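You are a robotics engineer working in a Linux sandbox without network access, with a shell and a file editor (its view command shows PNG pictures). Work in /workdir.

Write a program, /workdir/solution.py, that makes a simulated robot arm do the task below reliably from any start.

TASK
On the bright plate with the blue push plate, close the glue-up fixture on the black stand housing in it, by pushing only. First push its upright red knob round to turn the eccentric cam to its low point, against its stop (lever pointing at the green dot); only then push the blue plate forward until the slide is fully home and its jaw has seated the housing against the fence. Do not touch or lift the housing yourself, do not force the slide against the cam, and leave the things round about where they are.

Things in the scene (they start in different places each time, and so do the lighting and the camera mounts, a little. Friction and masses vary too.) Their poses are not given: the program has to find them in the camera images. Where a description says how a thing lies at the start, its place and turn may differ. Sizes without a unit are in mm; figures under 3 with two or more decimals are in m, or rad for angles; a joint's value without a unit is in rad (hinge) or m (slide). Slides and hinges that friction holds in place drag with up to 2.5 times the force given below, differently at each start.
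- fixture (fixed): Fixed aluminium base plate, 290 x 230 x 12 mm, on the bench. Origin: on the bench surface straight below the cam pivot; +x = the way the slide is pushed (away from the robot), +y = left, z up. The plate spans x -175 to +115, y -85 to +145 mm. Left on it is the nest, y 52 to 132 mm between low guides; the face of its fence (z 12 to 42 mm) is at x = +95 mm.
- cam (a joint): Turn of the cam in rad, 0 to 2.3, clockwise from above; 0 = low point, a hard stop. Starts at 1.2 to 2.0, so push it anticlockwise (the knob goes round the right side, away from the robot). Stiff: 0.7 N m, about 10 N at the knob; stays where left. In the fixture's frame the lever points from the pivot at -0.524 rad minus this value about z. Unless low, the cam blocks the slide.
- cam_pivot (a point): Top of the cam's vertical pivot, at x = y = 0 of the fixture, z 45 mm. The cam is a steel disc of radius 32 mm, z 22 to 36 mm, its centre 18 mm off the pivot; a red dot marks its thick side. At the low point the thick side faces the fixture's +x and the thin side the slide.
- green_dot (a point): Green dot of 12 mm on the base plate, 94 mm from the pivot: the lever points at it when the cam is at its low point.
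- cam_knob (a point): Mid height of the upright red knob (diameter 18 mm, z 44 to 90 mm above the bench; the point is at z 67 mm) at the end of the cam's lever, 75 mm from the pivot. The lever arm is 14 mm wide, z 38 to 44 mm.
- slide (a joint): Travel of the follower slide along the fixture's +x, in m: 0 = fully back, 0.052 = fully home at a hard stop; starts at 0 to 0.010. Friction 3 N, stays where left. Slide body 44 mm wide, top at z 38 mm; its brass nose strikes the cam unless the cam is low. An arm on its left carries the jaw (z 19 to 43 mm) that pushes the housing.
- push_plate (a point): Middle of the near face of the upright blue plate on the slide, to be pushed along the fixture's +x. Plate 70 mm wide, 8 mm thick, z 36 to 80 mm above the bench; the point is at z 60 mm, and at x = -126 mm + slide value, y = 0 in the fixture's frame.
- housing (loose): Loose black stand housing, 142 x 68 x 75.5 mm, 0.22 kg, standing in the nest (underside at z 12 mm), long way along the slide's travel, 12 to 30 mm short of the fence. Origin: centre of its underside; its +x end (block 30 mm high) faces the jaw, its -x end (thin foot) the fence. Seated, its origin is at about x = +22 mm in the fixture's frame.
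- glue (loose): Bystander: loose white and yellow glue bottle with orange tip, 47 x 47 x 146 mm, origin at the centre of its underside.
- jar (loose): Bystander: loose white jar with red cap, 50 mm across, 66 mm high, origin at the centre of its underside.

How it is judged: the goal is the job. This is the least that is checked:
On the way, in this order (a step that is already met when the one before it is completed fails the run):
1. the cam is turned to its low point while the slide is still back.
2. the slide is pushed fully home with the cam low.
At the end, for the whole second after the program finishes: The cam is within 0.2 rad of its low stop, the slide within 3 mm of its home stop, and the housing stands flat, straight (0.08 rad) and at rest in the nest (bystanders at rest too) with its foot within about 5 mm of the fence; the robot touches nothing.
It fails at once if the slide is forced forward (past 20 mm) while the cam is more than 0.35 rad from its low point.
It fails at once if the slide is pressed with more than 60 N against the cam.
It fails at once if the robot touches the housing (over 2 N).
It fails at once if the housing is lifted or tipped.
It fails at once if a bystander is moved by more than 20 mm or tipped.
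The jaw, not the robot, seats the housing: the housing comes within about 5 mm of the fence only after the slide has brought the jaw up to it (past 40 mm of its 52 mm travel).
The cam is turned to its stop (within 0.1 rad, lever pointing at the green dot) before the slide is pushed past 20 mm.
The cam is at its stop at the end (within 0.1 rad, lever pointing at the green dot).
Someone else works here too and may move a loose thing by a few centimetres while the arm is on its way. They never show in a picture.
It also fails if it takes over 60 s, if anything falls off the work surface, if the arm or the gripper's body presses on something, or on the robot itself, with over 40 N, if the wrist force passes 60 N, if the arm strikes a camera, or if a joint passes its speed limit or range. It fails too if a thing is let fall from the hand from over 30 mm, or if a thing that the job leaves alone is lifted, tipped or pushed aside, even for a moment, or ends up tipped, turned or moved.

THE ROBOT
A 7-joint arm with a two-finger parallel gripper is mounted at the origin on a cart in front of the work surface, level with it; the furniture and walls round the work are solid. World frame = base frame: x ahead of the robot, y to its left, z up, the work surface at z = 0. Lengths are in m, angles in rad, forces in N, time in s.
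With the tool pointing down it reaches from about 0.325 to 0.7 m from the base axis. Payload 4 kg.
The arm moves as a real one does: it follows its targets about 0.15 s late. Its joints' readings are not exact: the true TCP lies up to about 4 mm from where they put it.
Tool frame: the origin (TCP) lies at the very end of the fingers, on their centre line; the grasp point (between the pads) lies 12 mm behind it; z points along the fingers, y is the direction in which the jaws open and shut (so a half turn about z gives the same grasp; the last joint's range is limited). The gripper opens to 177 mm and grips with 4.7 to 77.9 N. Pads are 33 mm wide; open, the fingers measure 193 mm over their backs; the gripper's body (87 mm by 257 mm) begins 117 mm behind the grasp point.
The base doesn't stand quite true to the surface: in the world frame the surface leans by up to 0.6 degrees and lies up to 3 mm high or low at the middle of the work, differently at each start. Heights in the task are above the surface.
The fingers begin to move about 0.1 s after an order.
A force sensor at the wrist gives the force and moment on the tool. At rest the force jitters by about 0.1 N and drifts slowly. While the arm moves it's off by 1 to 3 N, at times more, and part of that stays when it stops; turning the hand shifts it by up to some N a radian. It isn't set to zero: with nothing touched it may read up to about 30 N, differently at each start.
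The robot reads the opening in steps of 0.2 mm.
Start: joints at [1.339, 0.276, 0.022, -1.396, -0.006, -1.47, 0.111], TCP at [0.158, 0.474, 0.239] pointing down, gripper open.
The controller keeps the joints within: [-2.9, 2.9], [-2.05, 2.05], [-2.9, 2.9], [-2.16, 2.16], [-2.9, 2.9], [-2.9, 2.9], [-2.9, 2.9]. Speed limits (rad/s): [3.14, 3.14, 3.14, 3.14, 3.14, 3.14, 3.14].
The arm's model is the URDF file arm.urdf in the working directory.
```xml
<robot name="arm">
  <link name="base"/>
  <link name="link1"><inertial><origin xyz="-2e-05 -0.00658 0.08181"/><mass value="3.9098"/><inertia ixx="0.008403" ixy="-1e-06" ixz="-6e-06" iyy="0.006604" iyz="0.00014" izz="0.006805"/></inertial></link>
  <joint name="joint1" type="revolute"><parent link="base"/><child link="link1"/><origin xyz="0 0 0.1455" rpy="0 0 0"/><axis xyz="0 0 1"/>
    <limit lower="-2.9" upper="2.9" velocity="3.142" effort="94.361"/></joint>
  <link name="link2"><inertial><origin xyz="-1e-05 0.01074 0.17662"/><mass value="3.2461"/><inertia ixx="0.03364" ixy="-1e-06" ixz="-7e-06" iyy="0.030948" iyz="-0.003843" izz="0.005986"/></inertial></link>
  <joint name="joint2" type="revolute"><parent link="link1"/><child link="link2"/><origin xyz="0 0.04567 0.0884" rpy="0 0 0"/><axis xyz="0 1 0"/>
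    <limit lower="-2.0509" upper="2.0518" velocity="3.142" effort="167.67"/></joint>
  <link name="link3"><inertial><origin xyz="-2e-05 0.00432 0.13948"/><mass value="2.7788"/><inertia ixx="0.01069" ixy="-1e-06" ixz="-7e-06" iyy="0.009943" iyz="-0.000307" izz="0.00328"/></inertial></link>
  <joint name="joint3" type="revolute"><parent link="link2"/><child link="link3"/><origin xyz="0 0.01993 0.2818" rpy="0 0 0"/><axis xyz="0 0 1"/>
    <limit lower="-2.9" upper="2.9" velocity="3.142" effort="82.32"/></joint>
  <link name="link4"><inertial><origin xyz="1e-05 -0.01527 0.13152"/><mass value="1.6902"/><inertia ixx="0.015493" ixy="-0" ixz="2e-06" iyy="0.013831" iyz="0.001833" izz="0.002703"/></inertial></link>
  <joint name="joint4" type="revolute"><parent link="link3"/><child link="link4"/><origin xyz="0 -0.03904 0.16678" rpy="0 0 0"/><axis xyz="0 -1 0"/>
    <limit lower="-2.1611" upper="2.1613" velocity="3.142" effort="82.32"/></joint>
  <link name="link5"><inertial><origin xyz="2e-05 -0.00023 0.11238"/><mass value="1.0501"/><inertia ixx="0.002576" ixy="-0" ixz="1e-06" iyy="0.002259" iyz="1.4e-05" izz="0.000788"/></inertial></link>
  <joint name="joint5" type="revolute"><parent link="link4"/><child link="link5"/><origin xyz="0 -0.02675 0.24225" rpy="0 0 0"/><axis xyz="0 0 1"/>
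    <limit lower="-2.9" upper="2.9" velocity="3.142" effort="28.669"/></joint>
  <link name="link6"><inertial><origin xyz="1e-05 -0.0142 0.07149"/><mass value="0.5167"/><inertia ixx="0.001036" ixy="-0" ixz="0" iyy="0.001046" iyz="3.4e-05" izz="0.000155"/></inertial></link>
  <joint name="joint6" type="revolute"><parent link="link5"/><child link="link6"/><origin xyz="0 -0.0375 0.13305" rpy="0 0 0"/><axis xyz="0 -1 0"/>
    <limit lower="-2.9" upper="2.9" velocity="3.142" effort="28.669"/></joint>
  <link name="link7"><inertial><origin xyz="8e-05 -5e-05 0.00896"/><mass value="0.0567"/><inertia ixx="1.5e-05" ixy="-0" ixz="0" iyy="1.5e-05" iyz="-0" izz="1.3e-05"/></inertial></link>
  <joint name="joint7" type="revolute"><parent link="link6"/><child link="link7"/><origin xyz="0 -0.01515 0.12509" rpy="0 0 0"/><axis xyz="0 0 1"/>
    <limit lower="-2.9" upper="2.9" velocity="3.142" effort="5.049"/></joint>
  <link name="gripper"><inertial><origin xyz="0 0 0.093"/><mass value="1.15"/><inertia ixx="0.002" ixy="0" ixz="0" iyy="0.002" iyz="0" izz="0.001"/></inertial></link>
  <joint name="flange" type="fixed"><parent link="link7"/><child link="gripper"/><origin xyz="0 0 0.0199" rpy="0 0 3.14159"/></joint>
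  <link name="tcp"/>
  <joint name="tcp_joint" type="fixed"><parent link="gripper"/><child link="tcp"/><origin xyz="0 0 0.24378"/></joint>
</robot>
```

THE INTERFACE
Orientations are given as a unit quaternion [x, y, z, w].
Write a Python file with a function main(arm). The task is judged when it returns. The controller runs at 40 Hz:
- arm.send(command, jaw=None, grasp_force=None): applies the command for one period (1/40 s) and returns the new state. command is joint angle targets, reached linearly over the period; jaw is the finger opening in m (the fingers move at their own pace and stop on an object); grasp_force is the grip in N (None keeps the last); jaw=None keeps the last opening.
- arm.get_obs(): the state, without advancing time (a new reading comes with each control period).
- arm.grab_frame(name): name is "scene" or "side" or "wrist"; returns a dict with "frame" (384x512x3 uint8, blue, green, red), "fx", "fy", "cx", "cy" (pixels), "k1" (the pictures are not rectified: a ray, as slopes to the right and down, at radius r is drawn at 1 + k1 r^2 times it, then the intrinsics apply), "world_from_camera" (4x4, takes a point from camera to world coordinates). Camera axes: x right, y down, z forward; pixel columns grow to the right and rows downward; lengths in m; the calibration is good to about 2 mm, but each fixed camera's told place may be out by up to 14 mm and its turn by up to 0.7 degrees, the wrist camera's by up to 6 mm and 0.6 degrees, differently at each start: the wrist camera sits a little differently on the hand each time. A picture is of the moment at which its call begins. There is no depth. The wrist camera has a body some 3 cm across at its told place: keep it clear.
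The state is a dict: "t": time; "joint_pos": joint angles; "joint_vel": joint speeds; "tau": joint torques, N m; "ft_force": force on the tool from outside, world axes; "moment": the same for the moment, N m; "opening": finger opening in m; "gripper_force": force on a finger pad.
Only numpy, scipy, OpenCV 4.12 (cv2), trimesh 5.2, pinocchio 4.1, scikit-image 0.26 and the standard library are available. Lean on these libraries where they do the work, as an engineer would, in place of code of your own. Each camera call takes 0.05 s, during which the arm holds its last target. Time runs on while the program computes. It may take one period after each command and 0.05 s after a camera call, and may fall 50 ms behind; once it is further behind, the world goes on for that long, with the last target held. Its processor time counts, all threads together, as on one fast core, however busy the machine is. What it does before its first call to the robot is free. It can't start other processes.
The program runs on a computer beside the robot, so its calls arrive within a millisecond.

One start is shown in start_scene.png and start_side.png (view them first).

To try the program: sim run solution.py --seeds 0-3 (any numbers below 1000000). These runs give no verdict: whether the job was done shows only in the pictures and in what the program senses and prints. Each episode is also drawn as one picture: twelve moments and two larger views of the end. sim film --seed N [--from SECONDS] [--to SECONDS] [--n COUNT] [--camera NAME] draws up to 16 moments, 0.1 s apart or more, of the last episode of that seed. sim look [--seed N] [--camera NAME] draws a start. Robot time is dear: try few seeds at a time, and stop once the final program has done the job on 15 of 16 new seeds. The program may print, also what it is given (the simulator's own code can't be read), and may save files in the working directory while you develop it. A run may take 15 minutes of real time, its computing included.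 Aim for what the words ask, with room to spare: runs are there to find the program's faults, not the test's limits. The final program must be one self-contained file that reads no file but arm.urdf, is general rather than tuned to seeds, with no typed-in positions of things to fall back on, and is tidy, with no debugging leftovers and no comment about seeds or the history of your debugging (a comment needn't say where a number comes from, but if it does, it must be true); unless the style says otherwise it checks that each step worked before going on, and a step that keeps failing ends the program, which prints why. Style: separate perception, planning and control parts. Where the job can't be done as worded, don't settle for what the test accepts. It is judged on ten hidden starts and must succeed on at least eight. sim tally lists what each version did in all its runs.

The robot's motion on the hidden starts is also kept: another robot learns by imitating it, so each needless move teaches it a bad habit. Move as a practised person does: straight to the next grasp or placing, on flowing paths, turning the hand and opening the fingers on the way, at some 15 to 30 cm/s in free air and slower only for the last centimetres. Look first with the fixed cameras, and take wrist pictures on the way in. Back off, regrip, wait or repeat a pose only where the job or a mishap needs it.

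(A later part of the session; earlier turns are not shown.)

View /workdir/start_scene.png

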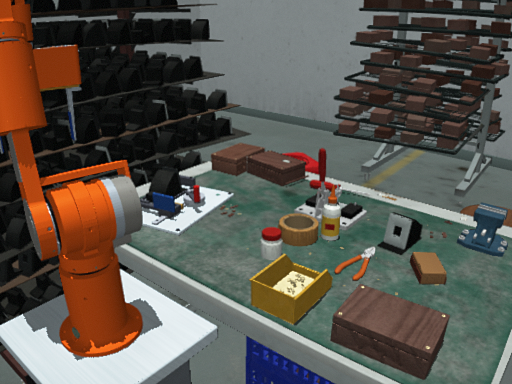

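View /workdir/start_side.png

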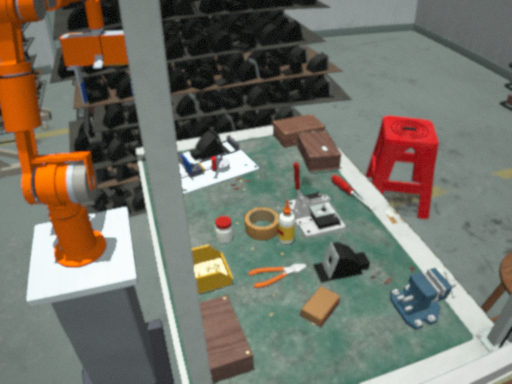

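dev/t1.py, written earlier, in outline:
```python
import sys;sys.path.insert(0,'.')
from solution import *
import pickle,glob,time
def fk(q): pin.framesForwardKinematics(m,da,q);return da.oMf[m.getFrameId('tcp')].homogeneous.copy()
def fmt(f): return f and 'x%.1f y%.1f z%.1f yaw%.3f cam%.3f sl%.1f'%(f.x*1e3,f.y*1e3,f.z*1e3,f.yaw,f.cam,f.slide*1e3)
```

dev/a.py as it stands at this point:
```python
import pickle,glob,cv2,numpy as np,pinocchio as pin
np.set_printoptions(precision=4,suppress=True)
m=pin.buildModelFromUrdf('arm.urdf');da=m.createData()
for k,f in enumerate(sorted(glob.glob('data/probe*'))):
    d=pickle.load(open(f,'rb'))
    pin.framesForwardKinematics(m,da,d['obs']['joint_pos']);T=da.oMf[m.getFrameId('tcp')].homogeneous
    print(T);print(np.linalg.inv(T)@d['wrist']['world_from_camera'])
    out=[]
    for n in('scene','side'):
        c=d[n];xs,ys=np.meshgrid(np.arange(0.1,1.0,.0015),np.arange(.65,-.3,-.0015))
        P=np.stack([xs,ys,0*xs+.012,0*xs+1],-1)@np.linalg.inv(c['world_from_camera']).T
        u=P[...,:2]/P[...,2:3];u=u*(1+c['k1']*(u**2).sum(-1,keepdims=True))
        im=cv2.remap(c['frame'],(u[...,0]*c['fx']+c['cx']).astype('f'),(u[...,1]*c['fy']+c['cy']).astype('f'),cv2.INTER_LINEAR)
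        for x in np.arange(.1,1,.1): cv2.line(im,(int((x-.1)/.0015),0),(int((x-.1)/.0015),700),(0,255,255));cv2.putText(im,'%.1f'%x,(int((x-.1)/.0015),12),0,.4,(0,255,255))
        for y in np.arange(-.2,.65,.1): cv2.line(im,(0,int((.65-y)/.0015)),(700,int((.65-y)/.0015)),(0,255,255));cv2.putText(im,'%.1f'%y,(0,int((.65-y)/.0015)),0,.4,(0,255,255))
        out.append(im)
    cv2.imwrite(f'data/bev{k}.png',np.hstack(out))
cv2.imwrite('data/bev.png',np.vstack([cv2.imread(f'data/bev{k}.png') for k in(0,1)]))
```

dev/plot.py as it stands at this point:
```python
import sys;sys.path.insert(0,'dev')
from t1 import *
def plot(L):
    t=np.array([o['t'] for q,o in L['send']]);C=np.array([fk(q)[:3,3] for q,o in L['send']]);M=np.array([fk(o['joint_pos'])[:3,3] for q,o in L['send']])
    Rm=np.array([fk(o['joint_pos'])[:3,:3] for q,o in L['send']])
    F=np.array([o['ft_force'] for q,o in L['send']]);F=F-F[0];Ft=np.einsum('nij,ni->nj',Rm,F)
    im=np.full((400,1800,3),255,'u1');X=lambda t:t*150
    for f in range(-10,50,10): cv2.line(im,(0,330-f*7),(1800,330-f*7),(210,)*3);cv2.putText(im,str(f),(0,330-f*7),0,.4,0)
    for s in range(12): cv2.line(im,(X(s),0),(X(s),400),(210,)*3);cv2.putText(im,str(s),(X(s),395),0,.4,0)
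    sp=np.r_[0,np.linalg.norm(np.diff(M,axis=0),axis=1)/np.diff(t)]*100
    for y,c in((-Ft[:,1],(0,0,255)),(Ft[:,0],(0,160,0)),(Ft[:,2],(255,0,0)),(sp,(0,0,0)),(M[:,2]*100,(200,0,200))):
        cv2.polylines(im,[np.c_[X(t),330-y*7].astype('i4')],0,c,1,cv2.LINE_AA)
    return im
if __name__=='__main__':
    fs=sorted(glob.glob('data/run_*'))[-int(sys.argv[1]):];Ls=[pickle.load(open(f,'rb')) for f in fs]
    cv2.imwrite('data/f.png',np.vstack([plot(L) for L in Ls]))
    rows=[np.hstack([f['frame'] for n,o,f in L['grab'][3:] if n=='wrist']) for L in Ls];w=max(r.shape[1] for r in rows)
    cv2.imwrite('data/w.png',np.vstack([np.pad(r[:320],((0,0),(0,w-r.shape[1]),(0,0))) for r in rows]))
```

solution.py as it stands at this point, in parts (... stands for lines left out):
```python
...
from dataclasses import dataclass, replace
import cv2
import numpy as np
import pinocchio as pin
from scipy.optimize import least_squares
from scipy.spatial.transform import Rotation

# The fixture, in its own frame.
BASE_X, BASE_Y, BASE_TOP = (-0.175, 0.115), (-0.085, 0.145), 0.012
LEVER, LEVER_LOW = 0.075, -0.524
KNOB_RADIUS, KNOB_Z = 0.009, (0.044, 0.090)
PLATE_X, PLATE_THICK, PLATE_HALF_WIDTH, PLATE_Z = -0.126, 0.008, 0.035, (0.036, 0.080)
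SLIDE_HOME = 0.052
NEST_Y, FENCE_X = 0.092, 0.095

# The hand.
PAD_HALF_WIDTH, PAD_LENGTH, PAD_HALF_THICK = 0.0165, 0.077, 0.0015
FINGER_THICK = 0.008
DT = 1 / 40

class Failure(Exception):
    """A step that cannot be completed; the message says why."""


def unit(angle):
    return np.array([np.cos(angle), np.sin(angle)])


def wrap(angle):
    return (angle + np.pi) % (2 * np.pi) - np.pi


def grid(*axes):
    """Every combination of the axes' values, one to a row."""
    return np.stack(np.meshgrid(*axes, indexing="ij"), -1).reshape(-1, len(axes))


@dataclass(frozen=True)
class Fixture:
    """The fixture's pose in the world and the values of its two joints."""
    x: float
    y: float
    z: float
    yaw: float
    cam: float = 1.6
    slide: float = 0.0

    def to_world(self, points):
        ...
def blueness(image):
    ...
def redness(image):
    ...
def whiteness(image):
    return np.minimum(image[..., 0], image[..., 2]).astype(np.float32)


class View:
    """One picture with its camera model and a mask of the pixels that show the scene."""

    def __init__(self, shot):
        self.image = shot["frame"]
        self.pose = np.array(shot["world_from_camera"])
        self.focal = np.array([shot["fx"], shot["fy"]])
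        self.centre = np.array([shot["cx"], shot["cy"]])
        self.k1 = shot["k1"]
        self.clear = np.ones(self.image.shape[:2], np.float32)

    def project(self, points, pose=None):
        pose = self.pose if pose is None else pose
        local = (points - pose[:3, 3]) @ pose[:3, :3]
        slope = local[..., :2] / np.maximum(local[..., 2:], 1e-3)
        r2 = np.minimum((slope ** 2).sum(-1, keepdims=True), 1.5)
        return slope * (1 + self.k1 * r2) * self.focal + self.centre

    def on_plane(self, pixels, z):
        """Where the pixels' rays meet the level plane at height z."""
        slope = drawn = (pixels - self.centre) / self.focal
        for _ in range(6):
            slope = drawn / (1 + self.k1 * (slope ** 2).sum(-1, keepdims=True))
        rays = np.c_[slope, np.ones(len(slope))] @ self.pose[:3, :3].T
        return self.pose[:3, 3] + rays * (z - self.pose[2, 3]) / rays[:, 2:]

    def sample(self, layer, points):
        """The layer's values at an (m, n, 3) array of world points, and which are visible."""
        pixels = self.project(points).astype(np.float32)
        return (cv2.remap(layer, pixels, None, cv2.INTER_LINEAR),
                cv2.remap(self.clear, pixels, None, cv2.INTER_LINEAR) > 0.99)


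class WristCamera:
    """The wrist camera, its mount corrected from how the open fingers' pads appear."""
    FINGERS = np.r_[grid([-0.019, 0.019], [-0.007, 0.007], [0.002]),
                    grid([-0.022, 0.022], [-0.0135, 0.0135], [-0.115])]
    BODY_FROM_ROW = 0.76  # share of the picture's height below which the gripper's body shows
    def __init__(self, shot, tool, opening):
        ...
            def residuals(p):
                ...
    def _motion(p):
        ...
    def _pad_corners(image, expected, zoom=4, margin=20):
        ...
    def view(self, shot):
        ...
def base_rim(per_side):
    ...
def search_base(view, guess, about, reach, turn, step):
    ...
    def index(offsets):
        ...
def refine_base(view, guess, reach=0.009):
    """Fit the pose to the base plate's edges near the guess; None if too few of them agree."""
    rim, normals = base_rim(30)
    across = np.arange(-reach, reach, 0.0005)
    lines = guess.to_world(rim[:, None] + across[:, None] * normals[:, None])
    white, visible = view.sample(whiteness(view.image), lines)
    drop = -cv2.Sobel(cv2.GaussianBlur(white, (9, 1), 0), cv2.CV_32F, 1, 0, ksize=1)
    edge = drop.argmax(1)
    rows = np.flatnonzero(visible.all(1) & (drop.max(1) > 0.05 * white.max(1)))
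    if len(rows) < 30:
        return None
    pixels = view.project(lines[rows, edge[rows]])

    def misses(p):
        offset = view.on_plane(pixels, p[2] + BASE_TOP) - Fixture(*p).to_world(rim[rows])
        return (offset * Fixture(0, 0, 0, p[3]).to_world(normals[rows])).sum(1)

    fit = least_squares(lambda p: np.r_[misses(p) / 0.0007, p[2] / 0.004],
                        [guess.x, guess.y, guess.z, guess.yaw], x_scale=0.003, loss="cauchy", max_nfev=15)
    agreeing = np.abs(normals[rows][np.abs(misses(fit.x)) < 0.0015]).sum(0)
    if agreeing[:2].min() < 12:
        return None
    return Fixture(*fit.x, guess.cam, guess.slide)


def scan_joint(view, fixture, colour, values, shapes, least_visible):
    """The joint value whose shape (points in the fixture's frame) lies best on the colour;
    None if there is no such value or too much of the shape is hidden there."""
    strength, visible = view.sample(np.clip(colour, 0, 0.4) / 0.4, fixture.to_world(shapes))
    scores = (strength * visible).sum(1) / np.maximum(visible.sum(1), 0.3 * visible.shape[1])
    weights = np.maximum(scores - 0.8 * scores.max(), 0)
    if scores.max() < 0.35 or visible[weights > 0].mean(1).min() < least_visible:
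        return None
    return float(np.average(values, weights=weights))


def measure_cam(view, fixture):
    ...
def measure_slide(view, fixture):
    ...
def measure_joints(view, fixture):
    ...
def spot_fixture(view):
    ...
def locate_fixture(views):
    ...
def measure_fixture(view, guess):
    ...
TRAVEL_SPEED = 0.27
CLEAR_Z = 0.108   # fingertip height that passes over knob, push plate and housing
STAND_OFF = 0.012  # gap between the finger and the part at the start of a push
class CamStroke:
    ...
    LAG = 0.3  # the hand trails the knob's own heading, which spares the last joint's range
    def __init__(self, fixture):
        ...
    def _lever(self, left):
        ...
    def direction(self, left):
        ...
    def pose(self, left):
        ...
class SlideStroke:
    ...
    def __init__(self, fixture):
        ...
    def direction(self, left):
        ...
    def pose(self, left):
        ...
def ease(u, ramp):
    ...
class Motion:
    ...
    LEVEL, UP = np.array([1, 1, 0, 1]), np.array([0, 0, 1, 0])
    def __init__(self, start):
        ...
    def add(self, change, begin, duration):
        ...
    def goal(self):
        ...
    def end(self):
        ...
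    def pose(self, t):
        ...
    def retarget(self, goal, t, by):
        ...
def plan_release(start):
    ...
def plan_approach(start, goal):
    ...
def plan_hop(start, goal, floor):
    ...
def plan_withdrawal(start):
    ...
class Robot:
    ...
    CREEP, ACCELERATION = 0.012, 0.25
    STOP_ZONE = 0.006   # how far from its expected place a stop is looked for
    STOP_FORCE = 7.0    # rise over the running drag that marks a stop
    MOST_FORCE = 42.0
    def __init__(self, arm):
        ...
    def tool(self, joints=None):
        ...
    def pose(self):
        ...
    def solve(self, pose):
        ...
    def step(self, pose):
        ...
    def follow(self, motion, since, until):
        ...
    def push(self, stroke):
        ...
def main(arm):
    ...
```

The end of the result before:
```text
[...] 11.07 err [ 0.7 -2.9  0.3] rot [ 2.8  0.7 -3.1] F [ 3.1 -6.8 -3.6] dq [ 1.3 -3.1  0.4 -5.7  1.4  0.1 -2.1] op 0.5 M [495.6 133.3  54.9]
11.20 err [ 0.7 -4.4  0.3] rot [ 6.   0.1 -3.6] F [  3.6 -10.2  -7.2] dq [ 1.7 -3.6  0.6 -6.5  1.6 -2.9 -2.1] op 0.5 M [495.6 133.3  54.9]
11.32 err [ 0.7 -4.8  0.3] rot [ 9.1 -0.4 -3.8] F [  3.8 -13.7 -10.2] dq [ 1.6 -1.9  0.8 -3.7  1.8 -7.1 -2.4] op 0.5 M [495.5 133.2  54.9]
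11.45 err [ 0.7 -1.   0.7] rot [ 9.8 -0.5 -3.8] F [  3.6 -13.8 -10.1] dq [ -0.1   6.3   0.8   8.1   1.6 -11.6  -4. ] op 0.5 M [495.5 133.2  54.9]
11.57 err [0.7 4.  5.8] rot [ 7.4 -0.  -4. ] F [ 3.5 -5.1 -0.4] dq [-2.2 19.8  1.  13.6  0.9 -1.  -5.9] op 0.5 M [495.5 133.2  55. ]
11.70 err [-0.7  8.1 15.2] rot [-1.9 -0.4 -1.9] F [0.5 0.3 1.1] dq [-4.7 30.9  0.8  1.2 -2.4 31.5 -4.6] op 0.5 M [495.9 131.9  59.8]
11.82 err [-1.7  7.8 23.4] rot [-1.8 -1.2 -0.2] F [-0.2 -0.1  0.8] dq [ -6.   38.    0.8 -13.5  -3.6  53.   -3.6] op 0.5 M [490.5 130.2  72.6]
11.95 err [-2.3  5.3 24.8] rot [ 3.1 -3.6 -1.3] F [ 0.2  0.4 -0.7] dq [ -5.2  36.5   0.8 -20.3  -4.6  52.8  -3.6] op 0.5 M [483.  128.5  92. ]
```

```bash
cd /workdir; cat > dev/stiff.py <<'E'
import sys;sys.path.insert(0,'dev')
from t1 import *
np.set_printoptions(precision=2,suppress=True,linewidth=200)
for f in sorted(glob.glob('data/run_*'))[-int(sys.argv[1]):]:
    L=pickle.load(open(f,'rb'));S=L['send'];t=np.array([o['t'] for q,o in S]);Q=np.array([q for q,o in S]);M=np.array([o['joint_pos'] for q,o in S]);V=np.array([o['joint_vel'] for q,o in S])
    W=np.array([np.r_[o['ft_force'],o['moment']] for q,o in S]);W-=W[:5].mean(0)
    tau=np.array([pin.computeFrameJacobian(m,da,q,m.getFrameId('tcp'),pin.LOCAL_WORLD_ALIGNED)[:3].T@w[:3] for q,w in zip(M,W)])
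    A=np.gradient(V,t,axis=0);sel=(np.linalg.norm(W[:,:3],axis=1)>4)|(t<1.8)
    for j in range(6):
        X=np.c_[tau[:,j],V[:,j],A[:,j],np.tanh(V[:,j]/.005),np.ones(len(t))][sel];y=(M-Q)[sel,j]
        c=np.linalg.lstsq(X,y,rcond=None)[0];print(j+1,'K %.0f'%(1/c[0]),c*1e3,'rms',(np.std(X@c-y)*1e3).round(2),'tau',abs(tau[:,j]).max().round(1))
E
python dev/stiff.py 2
```

```text
1 K 1272 [   0.79 -136.41   -4.97   -2.96    0.67] rms 1.83 tau 7.7
2 K 3123 [   0.32 -135.77  -10.     -2.06    0.72] rms 2.13 tau 6.2
3 K 534 [  1.87 -54.72  -2.9    0.14  -0.19] rms 1.63 tau 8.2
4 K 861 [   1.16 -144.26   -8.57   -2.11   -0.63] rms 3.19 tau 4.7
5 K 304 [  3.28 -67.4   -1.32  -0.51  -1.12] rms 1.25 tau 4.2
6 K 445 [   2.25 -122.04   -2.72   -0.68    0.2 ] rms 3.01 tau 6.7
1 K 1167 [   0.86 -144.97   -6.64   -1.92   -1.54] rms 1.65 tau 4.5
2 K 2996 [   0.33 -137.21  -10.82   -1.92    0.67] rms 2.48 tau 7.1
3 K 467 [  2.14 -27.92  -2.25  -0.71  -1.55] rms 1.96 tau 5.7
4 K 689 [   1.45 -143.92   -8.83   -1.29   -0.22] rms 3.71 tau 7.3
5 K 343 [  2.91 -34.81  -0.56  -0.75  -1.94] rms 1.77 tau 3.1
6 K 383 [   2.61 -119.67   -2.98   -1.04    1.64] rms 3.38 tau 7.1
```

```bash
cd /workdir; cat > dev/stiff.py <<'E'
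import sys;sys.path.insert(0,'dev')
from t1 import *
from scipy.signal import lfilter
np.set_printoptions(precision=2,suppress=True,linewidth=200)
for f in sorted(glob.glob('data/run_*'))[-int(sys.argv[1]):]:
    L=pickle.load(open(f,'rb'));S=L['send'];t=np.array([o['t'] for q,o in S]);Q=np.array([q for q,o in S]);M=np.array([o['joint_pos'] for q,o in S]);V=np.array([o['joint_vel'] for q,o in S])
    W=np.array([np.r_[o['ft_force'],o['moment']] for q,o in S]);W-=W[:5].mean(0)
    tau=np.array([pin.computeFrameJacobian(m,da,q,m.getFrameId('tcp'),pin.LOCAL_WORLD_ALIGNED)[:3].T@(w[:3])-pin.computeFrameJacobian(m,da,q,m.getFrameId('tcp'),pin.LOCAL_WORLD_ALIGNED)[2]*0 for q,w in zip(M,W)])
    T=np.arange(t[0],t[-1],.005);idx=np.round((t-t[0])/.005).astype(int).clip(0,len(T)-1)
    tt=np.c_[t-.02499,t].ravel();QQ=np.stack([np.r_[Q[:1],Q[:-1]],Q],1).reshape(-1,7)
    def lagged(j,d,tc):
        u=np.interp(T-d,tt,QQ[:,j]);a=np.exp(-.005/tc);return (lfilter([1-a],[1,-a],u-u[0])+u[0])[idx]
    out=[]
    for j in range(6):
        def r(p,ret=False):
            X=np.c_[tau[:,j],np.tanh(V[:,j]/.005),np.ones(len(t))];y=M[:,j]-lagged(j,*p);c=np.linalg.lstsq(X,y,rcond=None)[0]
            return c if ret else X@c-y
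        s=least_squares(r,[.07,.07],diff_step=.02,bounds=([0,.005],[.3,.3]),gtol=1e-15);c=r(s.x,1);print(j+1,s.x*1e3,'K %.0f'%(1/c[0]),c*1e3,'rms',(np.std(s.fun)*1e3).round(2))
E
python dev/stiff.py 2
```

```text
1 [80.28 62.45] K 980 [ 1.02 -1.04  0.22] rms 1.8
2 [85.71 65.63] K 7429 [ 0.13 -1.26 -0.37] rms 1.56
3 [70. 70.] K 505 [ 1.98 -0.43  0.36] rms 1.72
4 [60.35 91.02] K 833 [ 1.2  -1.55 -0.77] rms 1.99
5 [ 17.31 128.8 ] K 299 [ 3.34 -0.62 -0.61] rms 1.41
6 [57.19 89.67] K 400 [ 2.5  -1.15  0.18] rms 1.2
1 [88.46 57.92] K 839 [ 1.19 -1.14 -1.03] rms 1.55
2 [85.21 69.39] K 3702 [ 0.27 -1.07  0.02] rms 1.81
3 [70. 70.] K 452 [ 2.21 -0.64 -0.97] rms 1.98
4 [59.77 89.62] K 753 [ 1.33 -1.38 -0.64] rms 2.5
5 [186.01  81.48] K 379 [ 2.64 -0.36 -1.4 ] rms 1.59
6 [56.05 89.27] K 381 [ 2.62 -1.56  0.32] rms 1.6
```

```bash
cd /workdir; python - <<'E'
s=open('solution.py').read()
s=s.replace("BODY_FROM_ROW = 0.76","BODY_FROM_ROW = 0.79")
s=s.replace('''    """The fixture's pose in the world and the values of its two joints."""''','''    """The fixture's pose in the world and the values of its two joints (None: not seen)."""''')
s=s.replace("    cam: float = 1.6\n    slide: float = 0.0\n","    cam: float | None = None\n    slide: float | None = None\n")
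s=s.replace("return Fixture(*fit.x, guess.cam, guess.slide)","return Fixture(*fit.x)")
s=s.replace("SLIDE_HOME = 0.052\n","CAM_START, SLIDE_HOME = (1.2, 2.0), 0.052\n")
s=s[:s.index("def scan_joint")]
s+='''def scan_joint(view, fixture, colour, values, shapes):
    """The joint value whose shape (points in the fixture's frame) lies best on the colour;
    None if there is no such value, or if the hand hides the shape enough to bias it."""
    strength, visible = view.sample(np.clip(colour, 0, 0.4) / 0.4, fixture.to_world(shapes))
    shown = visible.mean(1)
    scores = (strength * visible).mean(1) / np.maximum(shown, 0.3)
    best = scores > 0.8 * scores.max()
    if scores.max() < 0.35 or shown[best].min() < 0.4 or np.ptp(shown[best]) > 0.25:
        return None
    return float(np.average(values[best], weights=scores[best] - 0.8 * scores.max()))


def measure_cam(view, fixture):
    values = np.arange(-0.3, 2.4, 0.01)
    turn, z = grid(np.linspace(0, 2 * np.pi, 12, endpoint=False), np.linspace(*KNOB_Z, 6)).T
    knob = np.c_[KNOB_RADIUS * unit(turn).T, z]
    centres = np.c_[LEVER * unit(LEVER_LOW - values).T, 0 * values]
    return scan_joint(view, fixture, redness(view.image), values, centres[:, None] + knob)


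def measure_slide(view, fixture):
    values = np.arange(-0.012, SLIDE_HOME + 0.012, 0.0005)
    plate = grid([PLATE_X, PLATE_X + PLATE_THICK], np.linspace(-PLATE_HALF_WIDTH, PLATE_HALF_WIDTH, 12),
                 np.linspace(PLATE_Z[0] + 0.004, PLATE_Z[1], 4))
    return scan_joint(view, fixture, blueness(view.image), values, values[:, None, None] * [1, 0, 0] + plate)


def measure_gap(view, fixture):
    """Length of bare plate that shows between the black housing and the fence."""
    step = 0.0005
    xs, ys = np.arange(FENCE_X - 0.06, FENCE_X, step), NEST_Y + np.linspace(-0.02, 0.02, 9)
    white = whiteness(view.image)
    nest, _ = view.sample(white, fixture.to_world(grid(xs, ys, [BASE_TOP]).reshape(len(xs), -1, 3)))
    beside, _ = view.sample(white, fixture.to_world(grid(xs, [0.035], [BASE_TOP])[None]))
    profile = np.median(nest, 1)
    black = np.percentile(profile, 20)
    return step * np.count_nonzero(profile > black + 0.3 * (beside.max() - black))


def spot_fixture(view):
    """Rough pose from a fixed camera: a bright plate round a blue patch within reach, or None."""
    _, _, stats, middles = cv2.connectedComponentsWithStats(np.uint8(blueness(view.image) > 0.25))
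    about = np.array([PLATE_X + PLATE_THICK, 0, np.mean(PLATE_Z)])
    found = []
    for area, spot in zip(stats[1:, cv2.CC_STAT_AREA], view.on_plane(middles[1:], about[2])):
        if 12 < area < 1500 and spot[0] > 0.2 and np.hypot(*spot[:2]) < 0.7:
            away = np.arctan2(spot[1], spot[0])
            guess = Fixture(*(spot[:2] - about[0] * unit(away)), 0, away)
            found.append(search_base(view, guess, about, 0.03, 0.9, 0.006))
    contrast, fixture = max(found, key=lambda pair: pair[0], default=(0, None))
    return replace(fixture, cam=measure_cam(view, fixture)) if contrast > 0.15 else None


def locate_fixture(views):
    """Merge the fixed cameras' poses, trusting each least along its line of sight."""
    found = [(view, fixture) for view in views if (fixture := spot_fixture(view))]
    if not found:
        raise Failure("neither fixed camera shows the bright plate with the blue push plate")
    weights, places = [], []
    for view, fixture in found:
        sight = np.array([fixture.x, fixture.y, 0]) - view.pose[:3, 3]
        weights.append(np.eye(2) - np.outer(sight[:2], sight[:2]) / (sight @ sight))
        places.append(weights[-1] @ [fixture.x, fixture.y])
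    x, y = np.linalg.solve(sum(weights), sum(places))
    cams = [fixture.cam for _, fixture in found if fixture.cam is not None]
    return Fixture(x, y, 0, np.mean([fixture.yaw for _, fixture in found]), np.mean(cams or CAM_START))


def measure_fixture(view, guess):
    """Pose and joint values from a wrist view, given a rough guess; None if no plate fits."""
    _, guess = search_base(view, guess, np.zeros(3), 0.06, 0.15, 0.005)
    fixture = refine_base(view, guess)
    return fixture and replace(fixture, cam=measure_cam(view, fixture), slide=measure_slide(view, fixture))


# ---------------------------------------------------------------- planning

LEVEL_SPEED, UPRIGHT_SPEED, TURN_SPEED = 0.27, 0.18, 1.0
CLEAR_Z = KNOB_Z[1] + 0.015  # fingertip height that passes over knob, push plate and housing
STAND_OFF = 0.012            # gap between the finger and the part at the start of a push
XY, Z, HEADING = np.array([1, 1, 0, 0]), np.array([0, 0, 1, 0]), np.array([0, 0, 0, 1])


class CamStroke:
    """The finger's path behind the knob; `left` is the arc length that remains to the stop."""
    speed, tip_z, most_drag = 0.10, 0.062, 25.0
    TRAIL = 0.3  # the hand's heading trails the knob's, which spares the last joint's range

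    def __init__(self, fixture):
        self.fixture = fixture
        self.length = max(fixture.cam, 0) * LEVER + STAND_OFF

    def _lever(self, left):
        return self.fixture.yaw + LEVER_LOW - left / LEVER

    def direction(self, left):
        return np.r_[unit(self._lever(left) + np.pi / 2), 0]

    def pose(self, left):
        lever = self._lever(left)
        heading = lever + np.pi / 2 - self.TRAIL
        offset = LEVER * unit(lever) - (KNOB_RADIUS + FINGER_THICK) * unit(heading)
        return np.r_[offset + [self.fixture.x, self.fixture.y], self.fixture.z + self.tip_z, heading]


class SlideStroke:
    """The finger's path behind the push plate; `left` is the travel that remains to the stop."""
    speed, tip_z, most_drag = 0.07, 0.058, 11.0

    def __init__(self, fixture):
        self.fixture = fixture
        self.length = SLIDE_HOME - (fixture.slide or 0) + STAND_OFF

    def direction(self, left):
        return np.r_[unit(self.fixture.yaw), 0]

    def pose(self, left):
        tip = np.array([PLATE_X + SLIDE_HOME - FINGER_THICK - left, 0, self.tip_z])
        return np.r_[self.fixture.to_world(tip), self.fixture.yaw]


def ease(t, duration):
    """From 0 to 1 over the duration, the speed rising and falling smoothly."""
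    if t > duration / 2:
        return 1 - ease(duration - t, duration)
    t, ramp = max(t, 0), min(duration / 2, 0.6)
    covered = (t - ramp / np.pi * np.sin(np.pi * t / ramp)) / 2 if t < ramp else t - ramp / 2
    return covered / (duration - ramp)


class Motion:
    """A start pose plus overlapping eased moves, whose sum is one flowing path."""

    def __init__(self, start):
        self.start, self.goal, self.end, self.moves = start, start, 0.0, []

    def move(self, axes, goal, begin, duration):
        change = axes * (goal - self.goal)
        self.moves.append((change, begin, duration))
        self.goal, self.end = self.goal + change, max(self.end, begin + duration)

    def pose(self, t):
        return self.start + sum(change * ease(t - begin, duration) for change, begin, duration in self.moves)


def plan_transit(start, goal, floor):
    """Go to above the goal, clear of the fixture that stands at height `floor`. A hand that is
    down at a part first lets go of it and rises."""
    motion, begin = Motion(start), 0.0
    if start[2] < floor + CLEAR_Z - 0.01:
        motion.move(XY, start - 0.006 * np.r_[unit(start[3]), 0, 0], 0, 0.3)
        begin = 0.2
    top = max(start[2], goal[2], floor + CLEAR_Z)
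    motion.move(Z, top, begin / 2, (top - start[2]) / UPRIGHT_SPEED + 0.35)
    motion.move(XY, goal, begin, np.hypot(*(goal - start)[:2]) / LEVEL_SPEED + 0.6)
    motion.move(HEADING, goal, begin, max(abs(goal - start)[3] / TURN_SPEED + 0.35, 0.7 * motion.end))
    return motion


def descent_timing(transit, goal, floor):
    """When to begin sinking to the goal, and for how long, to be over it before reaching the knob's top."""
    drop = transit.goal[2] - goal[2]
    duration = drop / UPRIGHT_SPEED + 0.5
    free = (transit.goal[2] - floor - KNOB_Z[1] - 0.005) / drop
    times = np.arange(0, duration, DT)
    return max(transit.end - 0.1 - np.interp(free, [ease(t, duration) for t in times], times), 0), duration


def plan_landing(transit, goal, floor, now):
    """Extend a transit under way so that it curves down onto a freshly measured goal."""
    begin, duration = descent_timing(transit, goal, floor)
    shift = np.hypot(*(goal - transit.goal)[:2])
    transit.move(XY + HEADING, goal, now, max(transit.end - now, 0.3 + shift / 0.1))
    transit.move(Z, goal, max(descent_timing(transit, goal, floor)[0], now), duration)


def withdrawn(pose):
    """A pose up and back from a finished push."""
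    return pose + np.r_[-0.02 * unit(pose[3]), 0.075, 0]


def vantage(fixture):
    """A pose from which the wrist camera sees the whole fixture past the fingers."""
    return np.r_[fixture.to_world(np.array([-0.04, -0.07, 0.22])), fixture.yaw]


# ---------------------------------------------------------------- control

class Robot:
    """Cartesian control of the arm, with the fingers shut."""
    # Most of the joints' give under load, in rad per N m; making up for all of it could run away.
    COMPLIANCE = 0.8e-3 * np.array([1.0, 0.3, 2.0, 1.25, 3.0, 2.5, 0.0])
    CREEP, ACCELERATION = 0.02, 0.25
    STOP_ZONE = 0.008  # how far from its expected place a hard stop is believed
    STOP_FORCE = 6.0   # rise over the running drag that marks a hard stop
    BUMP_FORCE, MOST_FORCE = 12.0, 48.0

    def __init__(self, arm):
        self.arm = arm
        self.model = pin.buildModelFromUrdf("arm.urdf")
        self.data = self.model.createData()
        self.tcp = self.model.getFrameId("tcp")
        self.state = arm.get_obs()
        self.joints = np.array(self.state["joint_pos"])
        self.load = np.zeros(3)
        tool = self.tool()
        self.begin(Motion(np.r_[tool[:3, 3], np.arctan2(tool[1, 1], tool[0, 1])]))

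    def tool(self, joints=None):
        pin.framesForwardKinematics(self.model, self.data, self.state["joint_pos"] if joints is None else joints)
        return self.data.oMf[self.tcp].homogeneous

    def step(self, pose):
        """Command a hand pose, leaning into the present load. The upper arm does not swivel."""
        c, s = unit(pose[3])
        turn = np.array([[-s, c, 0], [c, s, 0], [0, 0, -1]])
        for _ in range(3):
            tool = self.tool(self.joints)
            error = np.r_[pose[:3] - tool[:3, 3], pin.log3(turn @ tool[:3, :3].T)]
            jacobian = pin.computeFrameJacobian(self.model, self.data, self.joints, self.tcp, pin.LOCAL_WORLD_ALIGNED)
            self.joints = self.joints + np.linalg.lstsq(jacobian * [1, 1, 0, 1, 1, 1, 1], error, rcond=None)[0]
        command = self.joints + self.COMPLIANCE * (self.load @ jacobian[:3])
        if np.abs(error).max() > 0.001 or np.any(np.abs(command) > self.model.upperPositionLimit - 0.03):
            raise Failure(f"the hand pose {pose.round(3)} is out of reach")
        self.state = self.arm.send(command, jaw=0.0, grasp_force=60.0)

    def begin(self, motion):
        self.motion, self.clock = motion, 0.0

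    def play(self, until=None):
        """Play the present motion in free air up to a time, or to its end."""
        while self.clock < (self.motion.end if until is None else until):
            self.clock += DT
            self.load = 0.7 * self.load
            self.step(self.motion.pose(self.clock))

    def wrist_shot(self):
        """A wrist picture in mid motion; the target leads by half of the hold that it causes."""
        self.step(self.motion.pose(self.clock + 2 * DT))
        self.clock += 3 * DT
        return self.arm.grab_frame("wrist")

    def push(self, stroke):
        """Flow from the present motion into the stroke and follow it until the force shows its
        hard stop. Returns whether it did; the hand is left where it got to."""
        zero = self.state["ft_force"]
        left, speed, drags = stroke.length, 0.0, []
        while True:
            self.clock += DT
            if self.clock > self.motion.end - 0.25:
                braking = np.sqrt(self.CREEP ** 2 + self.ACCELERATION * max(left - 0.002, 0))
                speed = min(speed + self.ACCELERATION * DT, stroke.speed, braking)
                left -= speed * DT
            pose = stroke.pose(left) + self.motion.pose(self.clock) - self.motion.goal
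            self.step(pose)

            tip, along = self.tool()[:3, 3], stroke.direction(left)
            force = self.state["ft_force"] - zero
            short = left + (pose[:3] - tip) @ along
            along = stroke.direction(short)
            drag = -force @ along
            if self.clock > self.motion.end:
                self.load = self.load + 0.4 * (max(drag, 0) * along - self.load)
            if self.STOP_ZONE < short < stroke.length - STAND_OFF - 0.004:
                drags.append(drag)
            usual = np.median(drags[-12:]) if len(drags) >= 4 else stroke.most_drag

            stopped = abs(short) < self.STOP_ZONE and drag > usual + self.STOP_FORCE
            bumped = self.clock < self.motion.end and force[2] > self.BUMP_FORCE
            jammed = drag > stroke.most_drag + 2 * self.STOP_FORCE or np.linalg.norm(force) > self.MOST_FORCE
            if stopped or bumped or jammed or short < -self.STOP_ZONE or left < -0.03:
                self.begin(Motion(np.r_[tip, pose[3]]))
                return stopped


# ---------------------------------------------------------------- the job

class Job:
    TRIES = 3
    CAM_TOLERANCE, SLIDE_TOLERANCE, GAP_TOLERANCE = 0.07, 0.0025, 0.005

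    def __init__(self, arm):
        self.robot = Robot(arm)
        views = [View(arm.grab_frame(name)) for name in ("scene", "side")]
        self.camera = WristCamera(arm.grab_frame("wrist"), self.robot.tool(), self.robot.state["opening"])
        self.fixture = locate_fixture(views)
        self.view = None

    def set_off(self, goal):
        self.robot.play()
        self.robot.begin(plan_transit(self.robot.motion.goal, goal, self.fixture.z))

    def look(self, *joints):
        """Measure the fixture in a wrist picture; returns whether it showed these joints."""
        self.view = self.camera.view(self.robot.wrist_shot())
        seen = measure_fixture(self.view, self.fixture)
        if seen is None or any(getattr(seen, joint) is None for joint in joints):
            return False
        self.fixture = seen
        return True

    def look_from_above(self, *joints):
        self.set_off(vantage(self.fixture))
        self.robot.play(self.robot.motion.end + 0.2)
        if not self.look(*joints):
            raise Failure(f"the wrist camera cannot make out the fixture with its {' and '.join(joints)}")

    def entry(self, kind):
        stroke = kind(self.fixture)
        return stroke.pose(stroke.length)

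    def head_for(self, kind):
        """Travel towards the start of a stroke, measuring the fixture just before sinking to it."""
        self.set_off(self.entry(kind))
        self.robot.play(descent_timing(self.robot.motion, self.entry(kind), self.fixture.z)[0] - 3 * DT)
        if not self.look("cam"):
            self.look_from_above("cam")
            self.set_off(self.entry(kind))

    def push(self, kind):
        plan_landing(self.robot.motion, self.entry(kind), self.fixture.z, self.robot.clock)
        return self.robot.push(kind(self.fixture))

    def turn_cam(self):
        """Push the knob to its stop; the result is checked on the way to the push plate."""
        for _ in range(self.TRIES):
            self.head_for(CamStroke)
            stopped = self.push(CamStroke)
            self.head_for(SlideStroke)
            if stopped and self.fixture.cam < self.CAM_TOLERANCE:
                return
        raise Failure(f"the cam does not come up against its stop (it is at {self.fixture.cam:.2f} rad)")

    def close_slide(self):
        for attempt in range(self.TRIES):
            if attempt:
                self.head_for(SlideStroke)
            stopped = self.push(SlideStroke)
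            self.set_off(withdrawn(self.robot.motion.goal))
            self.robot.play()
            if not self.look("cam", "slide"):
                self.look_from_above("cam", "slide")
            if self.fixture.cam > self.CAM_TOLERANCE:
                raise Failure(f"the cam is off its stop (at {self.fixture.cam:.2f} rad)")
            if stopped and self.fixture.slide > SLIDE_HOME - self.SLIDE_TOLERANCE:
                return
        raise Failure(f"the slide does not go home (it is at {1000 * self.fixture.slide:.0f} mm)")

    def check_housing(self):
        gap = measure_gap(self.view, self.fixture)
        if gap > self.GAP_TOLERANCE:
            raise Failure(f"the slide is home but the housing is {1000 * gap:.0f} mm short of the fence")
        print(f"Closed: cam {self.fixture.cam:.2f} rad, slide {1000 * self.fixture.slide:.1f} mm, "
              f"{1000 * gap:.1f} mm of gap visible at the fence.")


def main(arm):
    try:
        job = Job(arm)
        job.turn_cam()
        job.close_slide()
        job.check_housing()
    except Failure as failure:
        print(f"Stopped: {failure}.")
'''
s=s.replace('''    begin, duration = descent_timing(transit, goal, floor)
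    shift''','''    shift''').replace('''    transit.move(Z, goal, max(descent_timing(transit, goal, floor)[0], now), duration)''','''    begin, duration = descent_timing(transit, goal, floor)
    transit.move(Z, goal, max(begin, now), duration)''')
s=s.replace('''def wrap(angle):
    return (angle + np.pi) % (2 * np.pi) - np.pi


''','')
open('solution.py','w').write(s)
E
cat >> dev/tail.py <<'E'
_fmt=lambda f:f and 'x%.1f y%.1f z%.1f yaw%.3f cam %s sl %s'%(f.x*1e3,f.y*1e3,f.z*1e3,f.yaw,f.cam and round(f.cam,3),f.slide and round(f.slide*1e3,1))
_mf=measure_fixture
def measure_fixture(v,g):
    r=_mf(v,g)
    if g.z==0: print('coarse',_fmt(g))
    print('seen',_fmt(r),r and 'gap %.1f'%(1e3*measure_gap(v,r)));return r
_p=Robot.push
def _push(self,s):
    r=_p(self,s);print('push',r,'t %.2f'%self.state['t'],'short %.1f'%(1e3*(s.pose(0)[:3]-self.motion.start[:3])@s.direction(0)),'load %.1f'%np.linalg.norm(self.load),'q7 %.2f'%self.joints[6]);return r
Robot.push=_push
E
sed -i 's/(Ft\[:,2\],(255/(-Ft[:,2],(255/' dev/plot.py
cat solution.py dev/tail.py > dev/logged.py; sim run dev/logged.py --seeds 4-6; python dev/plot.py 3
```

View /workdir/data/f.png

View /workdir/data/w.png

```text
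seed 4: ran (10.7 s)
  peaks (forces smoothed over 0.04 s; joint_speed as a share of its limit): {'wrist_N': 21.45, 'joint_speed': 0.52}
  printed:
    coarse x557.9 y123.7 z0.0 yaw0.147 cam 1.855 sl None
    seen x570.5 y120.0 z-0.6 yaw0.132 cam 1.846 sl 7.7 gap 15.5
    push True t 5.47 short -0.3 load 19.7 q7 -2.40
    seen x571.8 y119.8 z0.4 yaw0.130 cam -0.008 sl 5.6 gap 11.0
    push True t 8.45 short 0.4 load 9.2 q7 -1.37
    seen x571.5 y119.6 z0.3 yaw0.130 cam -0.009 sl 53.5 gap 0.0
    Closed: cam -0.01 rad, slide 53.5 mm, 0.0 mm of gap visible at the fence.
seed 5: ran (9.8 s)
  peaks (forces smoothed over 0.04 s; joint_speed as a share of its limit): {'wrist_N': 22.47, 'joint_speed': 0.52}
  printed:
    coarse x519.0 y294.1 z0.0 yaw0.214 cam 1.219 sl None
    seen x529.3 y289.4 z-2.3 yaw0.206 cam 1.248 sl 10.9 gap 21.5
    push True t 4.60 short -1.1 load 19.5 q7 -2.17
    seen x529.8 y291.3 z-1.0 yaw0.208 cam 0.01 sl 9.4 gap 27.0
    push True t 7.55 short 1.6 load 11.0 q7 -1.12
    seen x529.7 y290.8 z-1.3 yaw0.207 cam 0.005 sl 52.1 gap 0.0
    Closed: cam 0.01 rad, slide 52.1 mm, 0.0 mm of gap visible at the fence.
seed 6: ran (10.77 s)
  peaks (forces smoothed over 0.04 s; joint_speed as a share of its limit): {'wrist_N': 22.08, 'joint_speed': 0.55}
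  printed:
    coarse x557.2 y201.8 z0.0 yaw0.237 cam 1.718 sl None
    seen x545.7 y179.3 z-1.4 yaw0.248 cam 1.724 sl 2.7 gap 11.0
    push True t 5.33 short -0.8 load 19.4 q7 -2.43
    seen x546.8 y180.5 z0.1 yaw0.247 cam -0.002 sl 1.6 gap 0.0
    push True t 8.53 short 0.8 load 11.8 q7 -1.37
    seen x546.5 y180.1 z-0.2 yaw0.246 cam -0.006 sl 53.2 gap 0.0
    Closed: cam -0.01 rad, slide 53.2 mm, 0.0 mm of gap visible at the fence.
seed 4 drawn, picture: /workdir/pics/film_10_4.png
seed 5 drawn, picture: /workdir/pics/film_10_5.png
seed 6 drawn, picture: /workdir/pics/film_10_6.png
3 run
```

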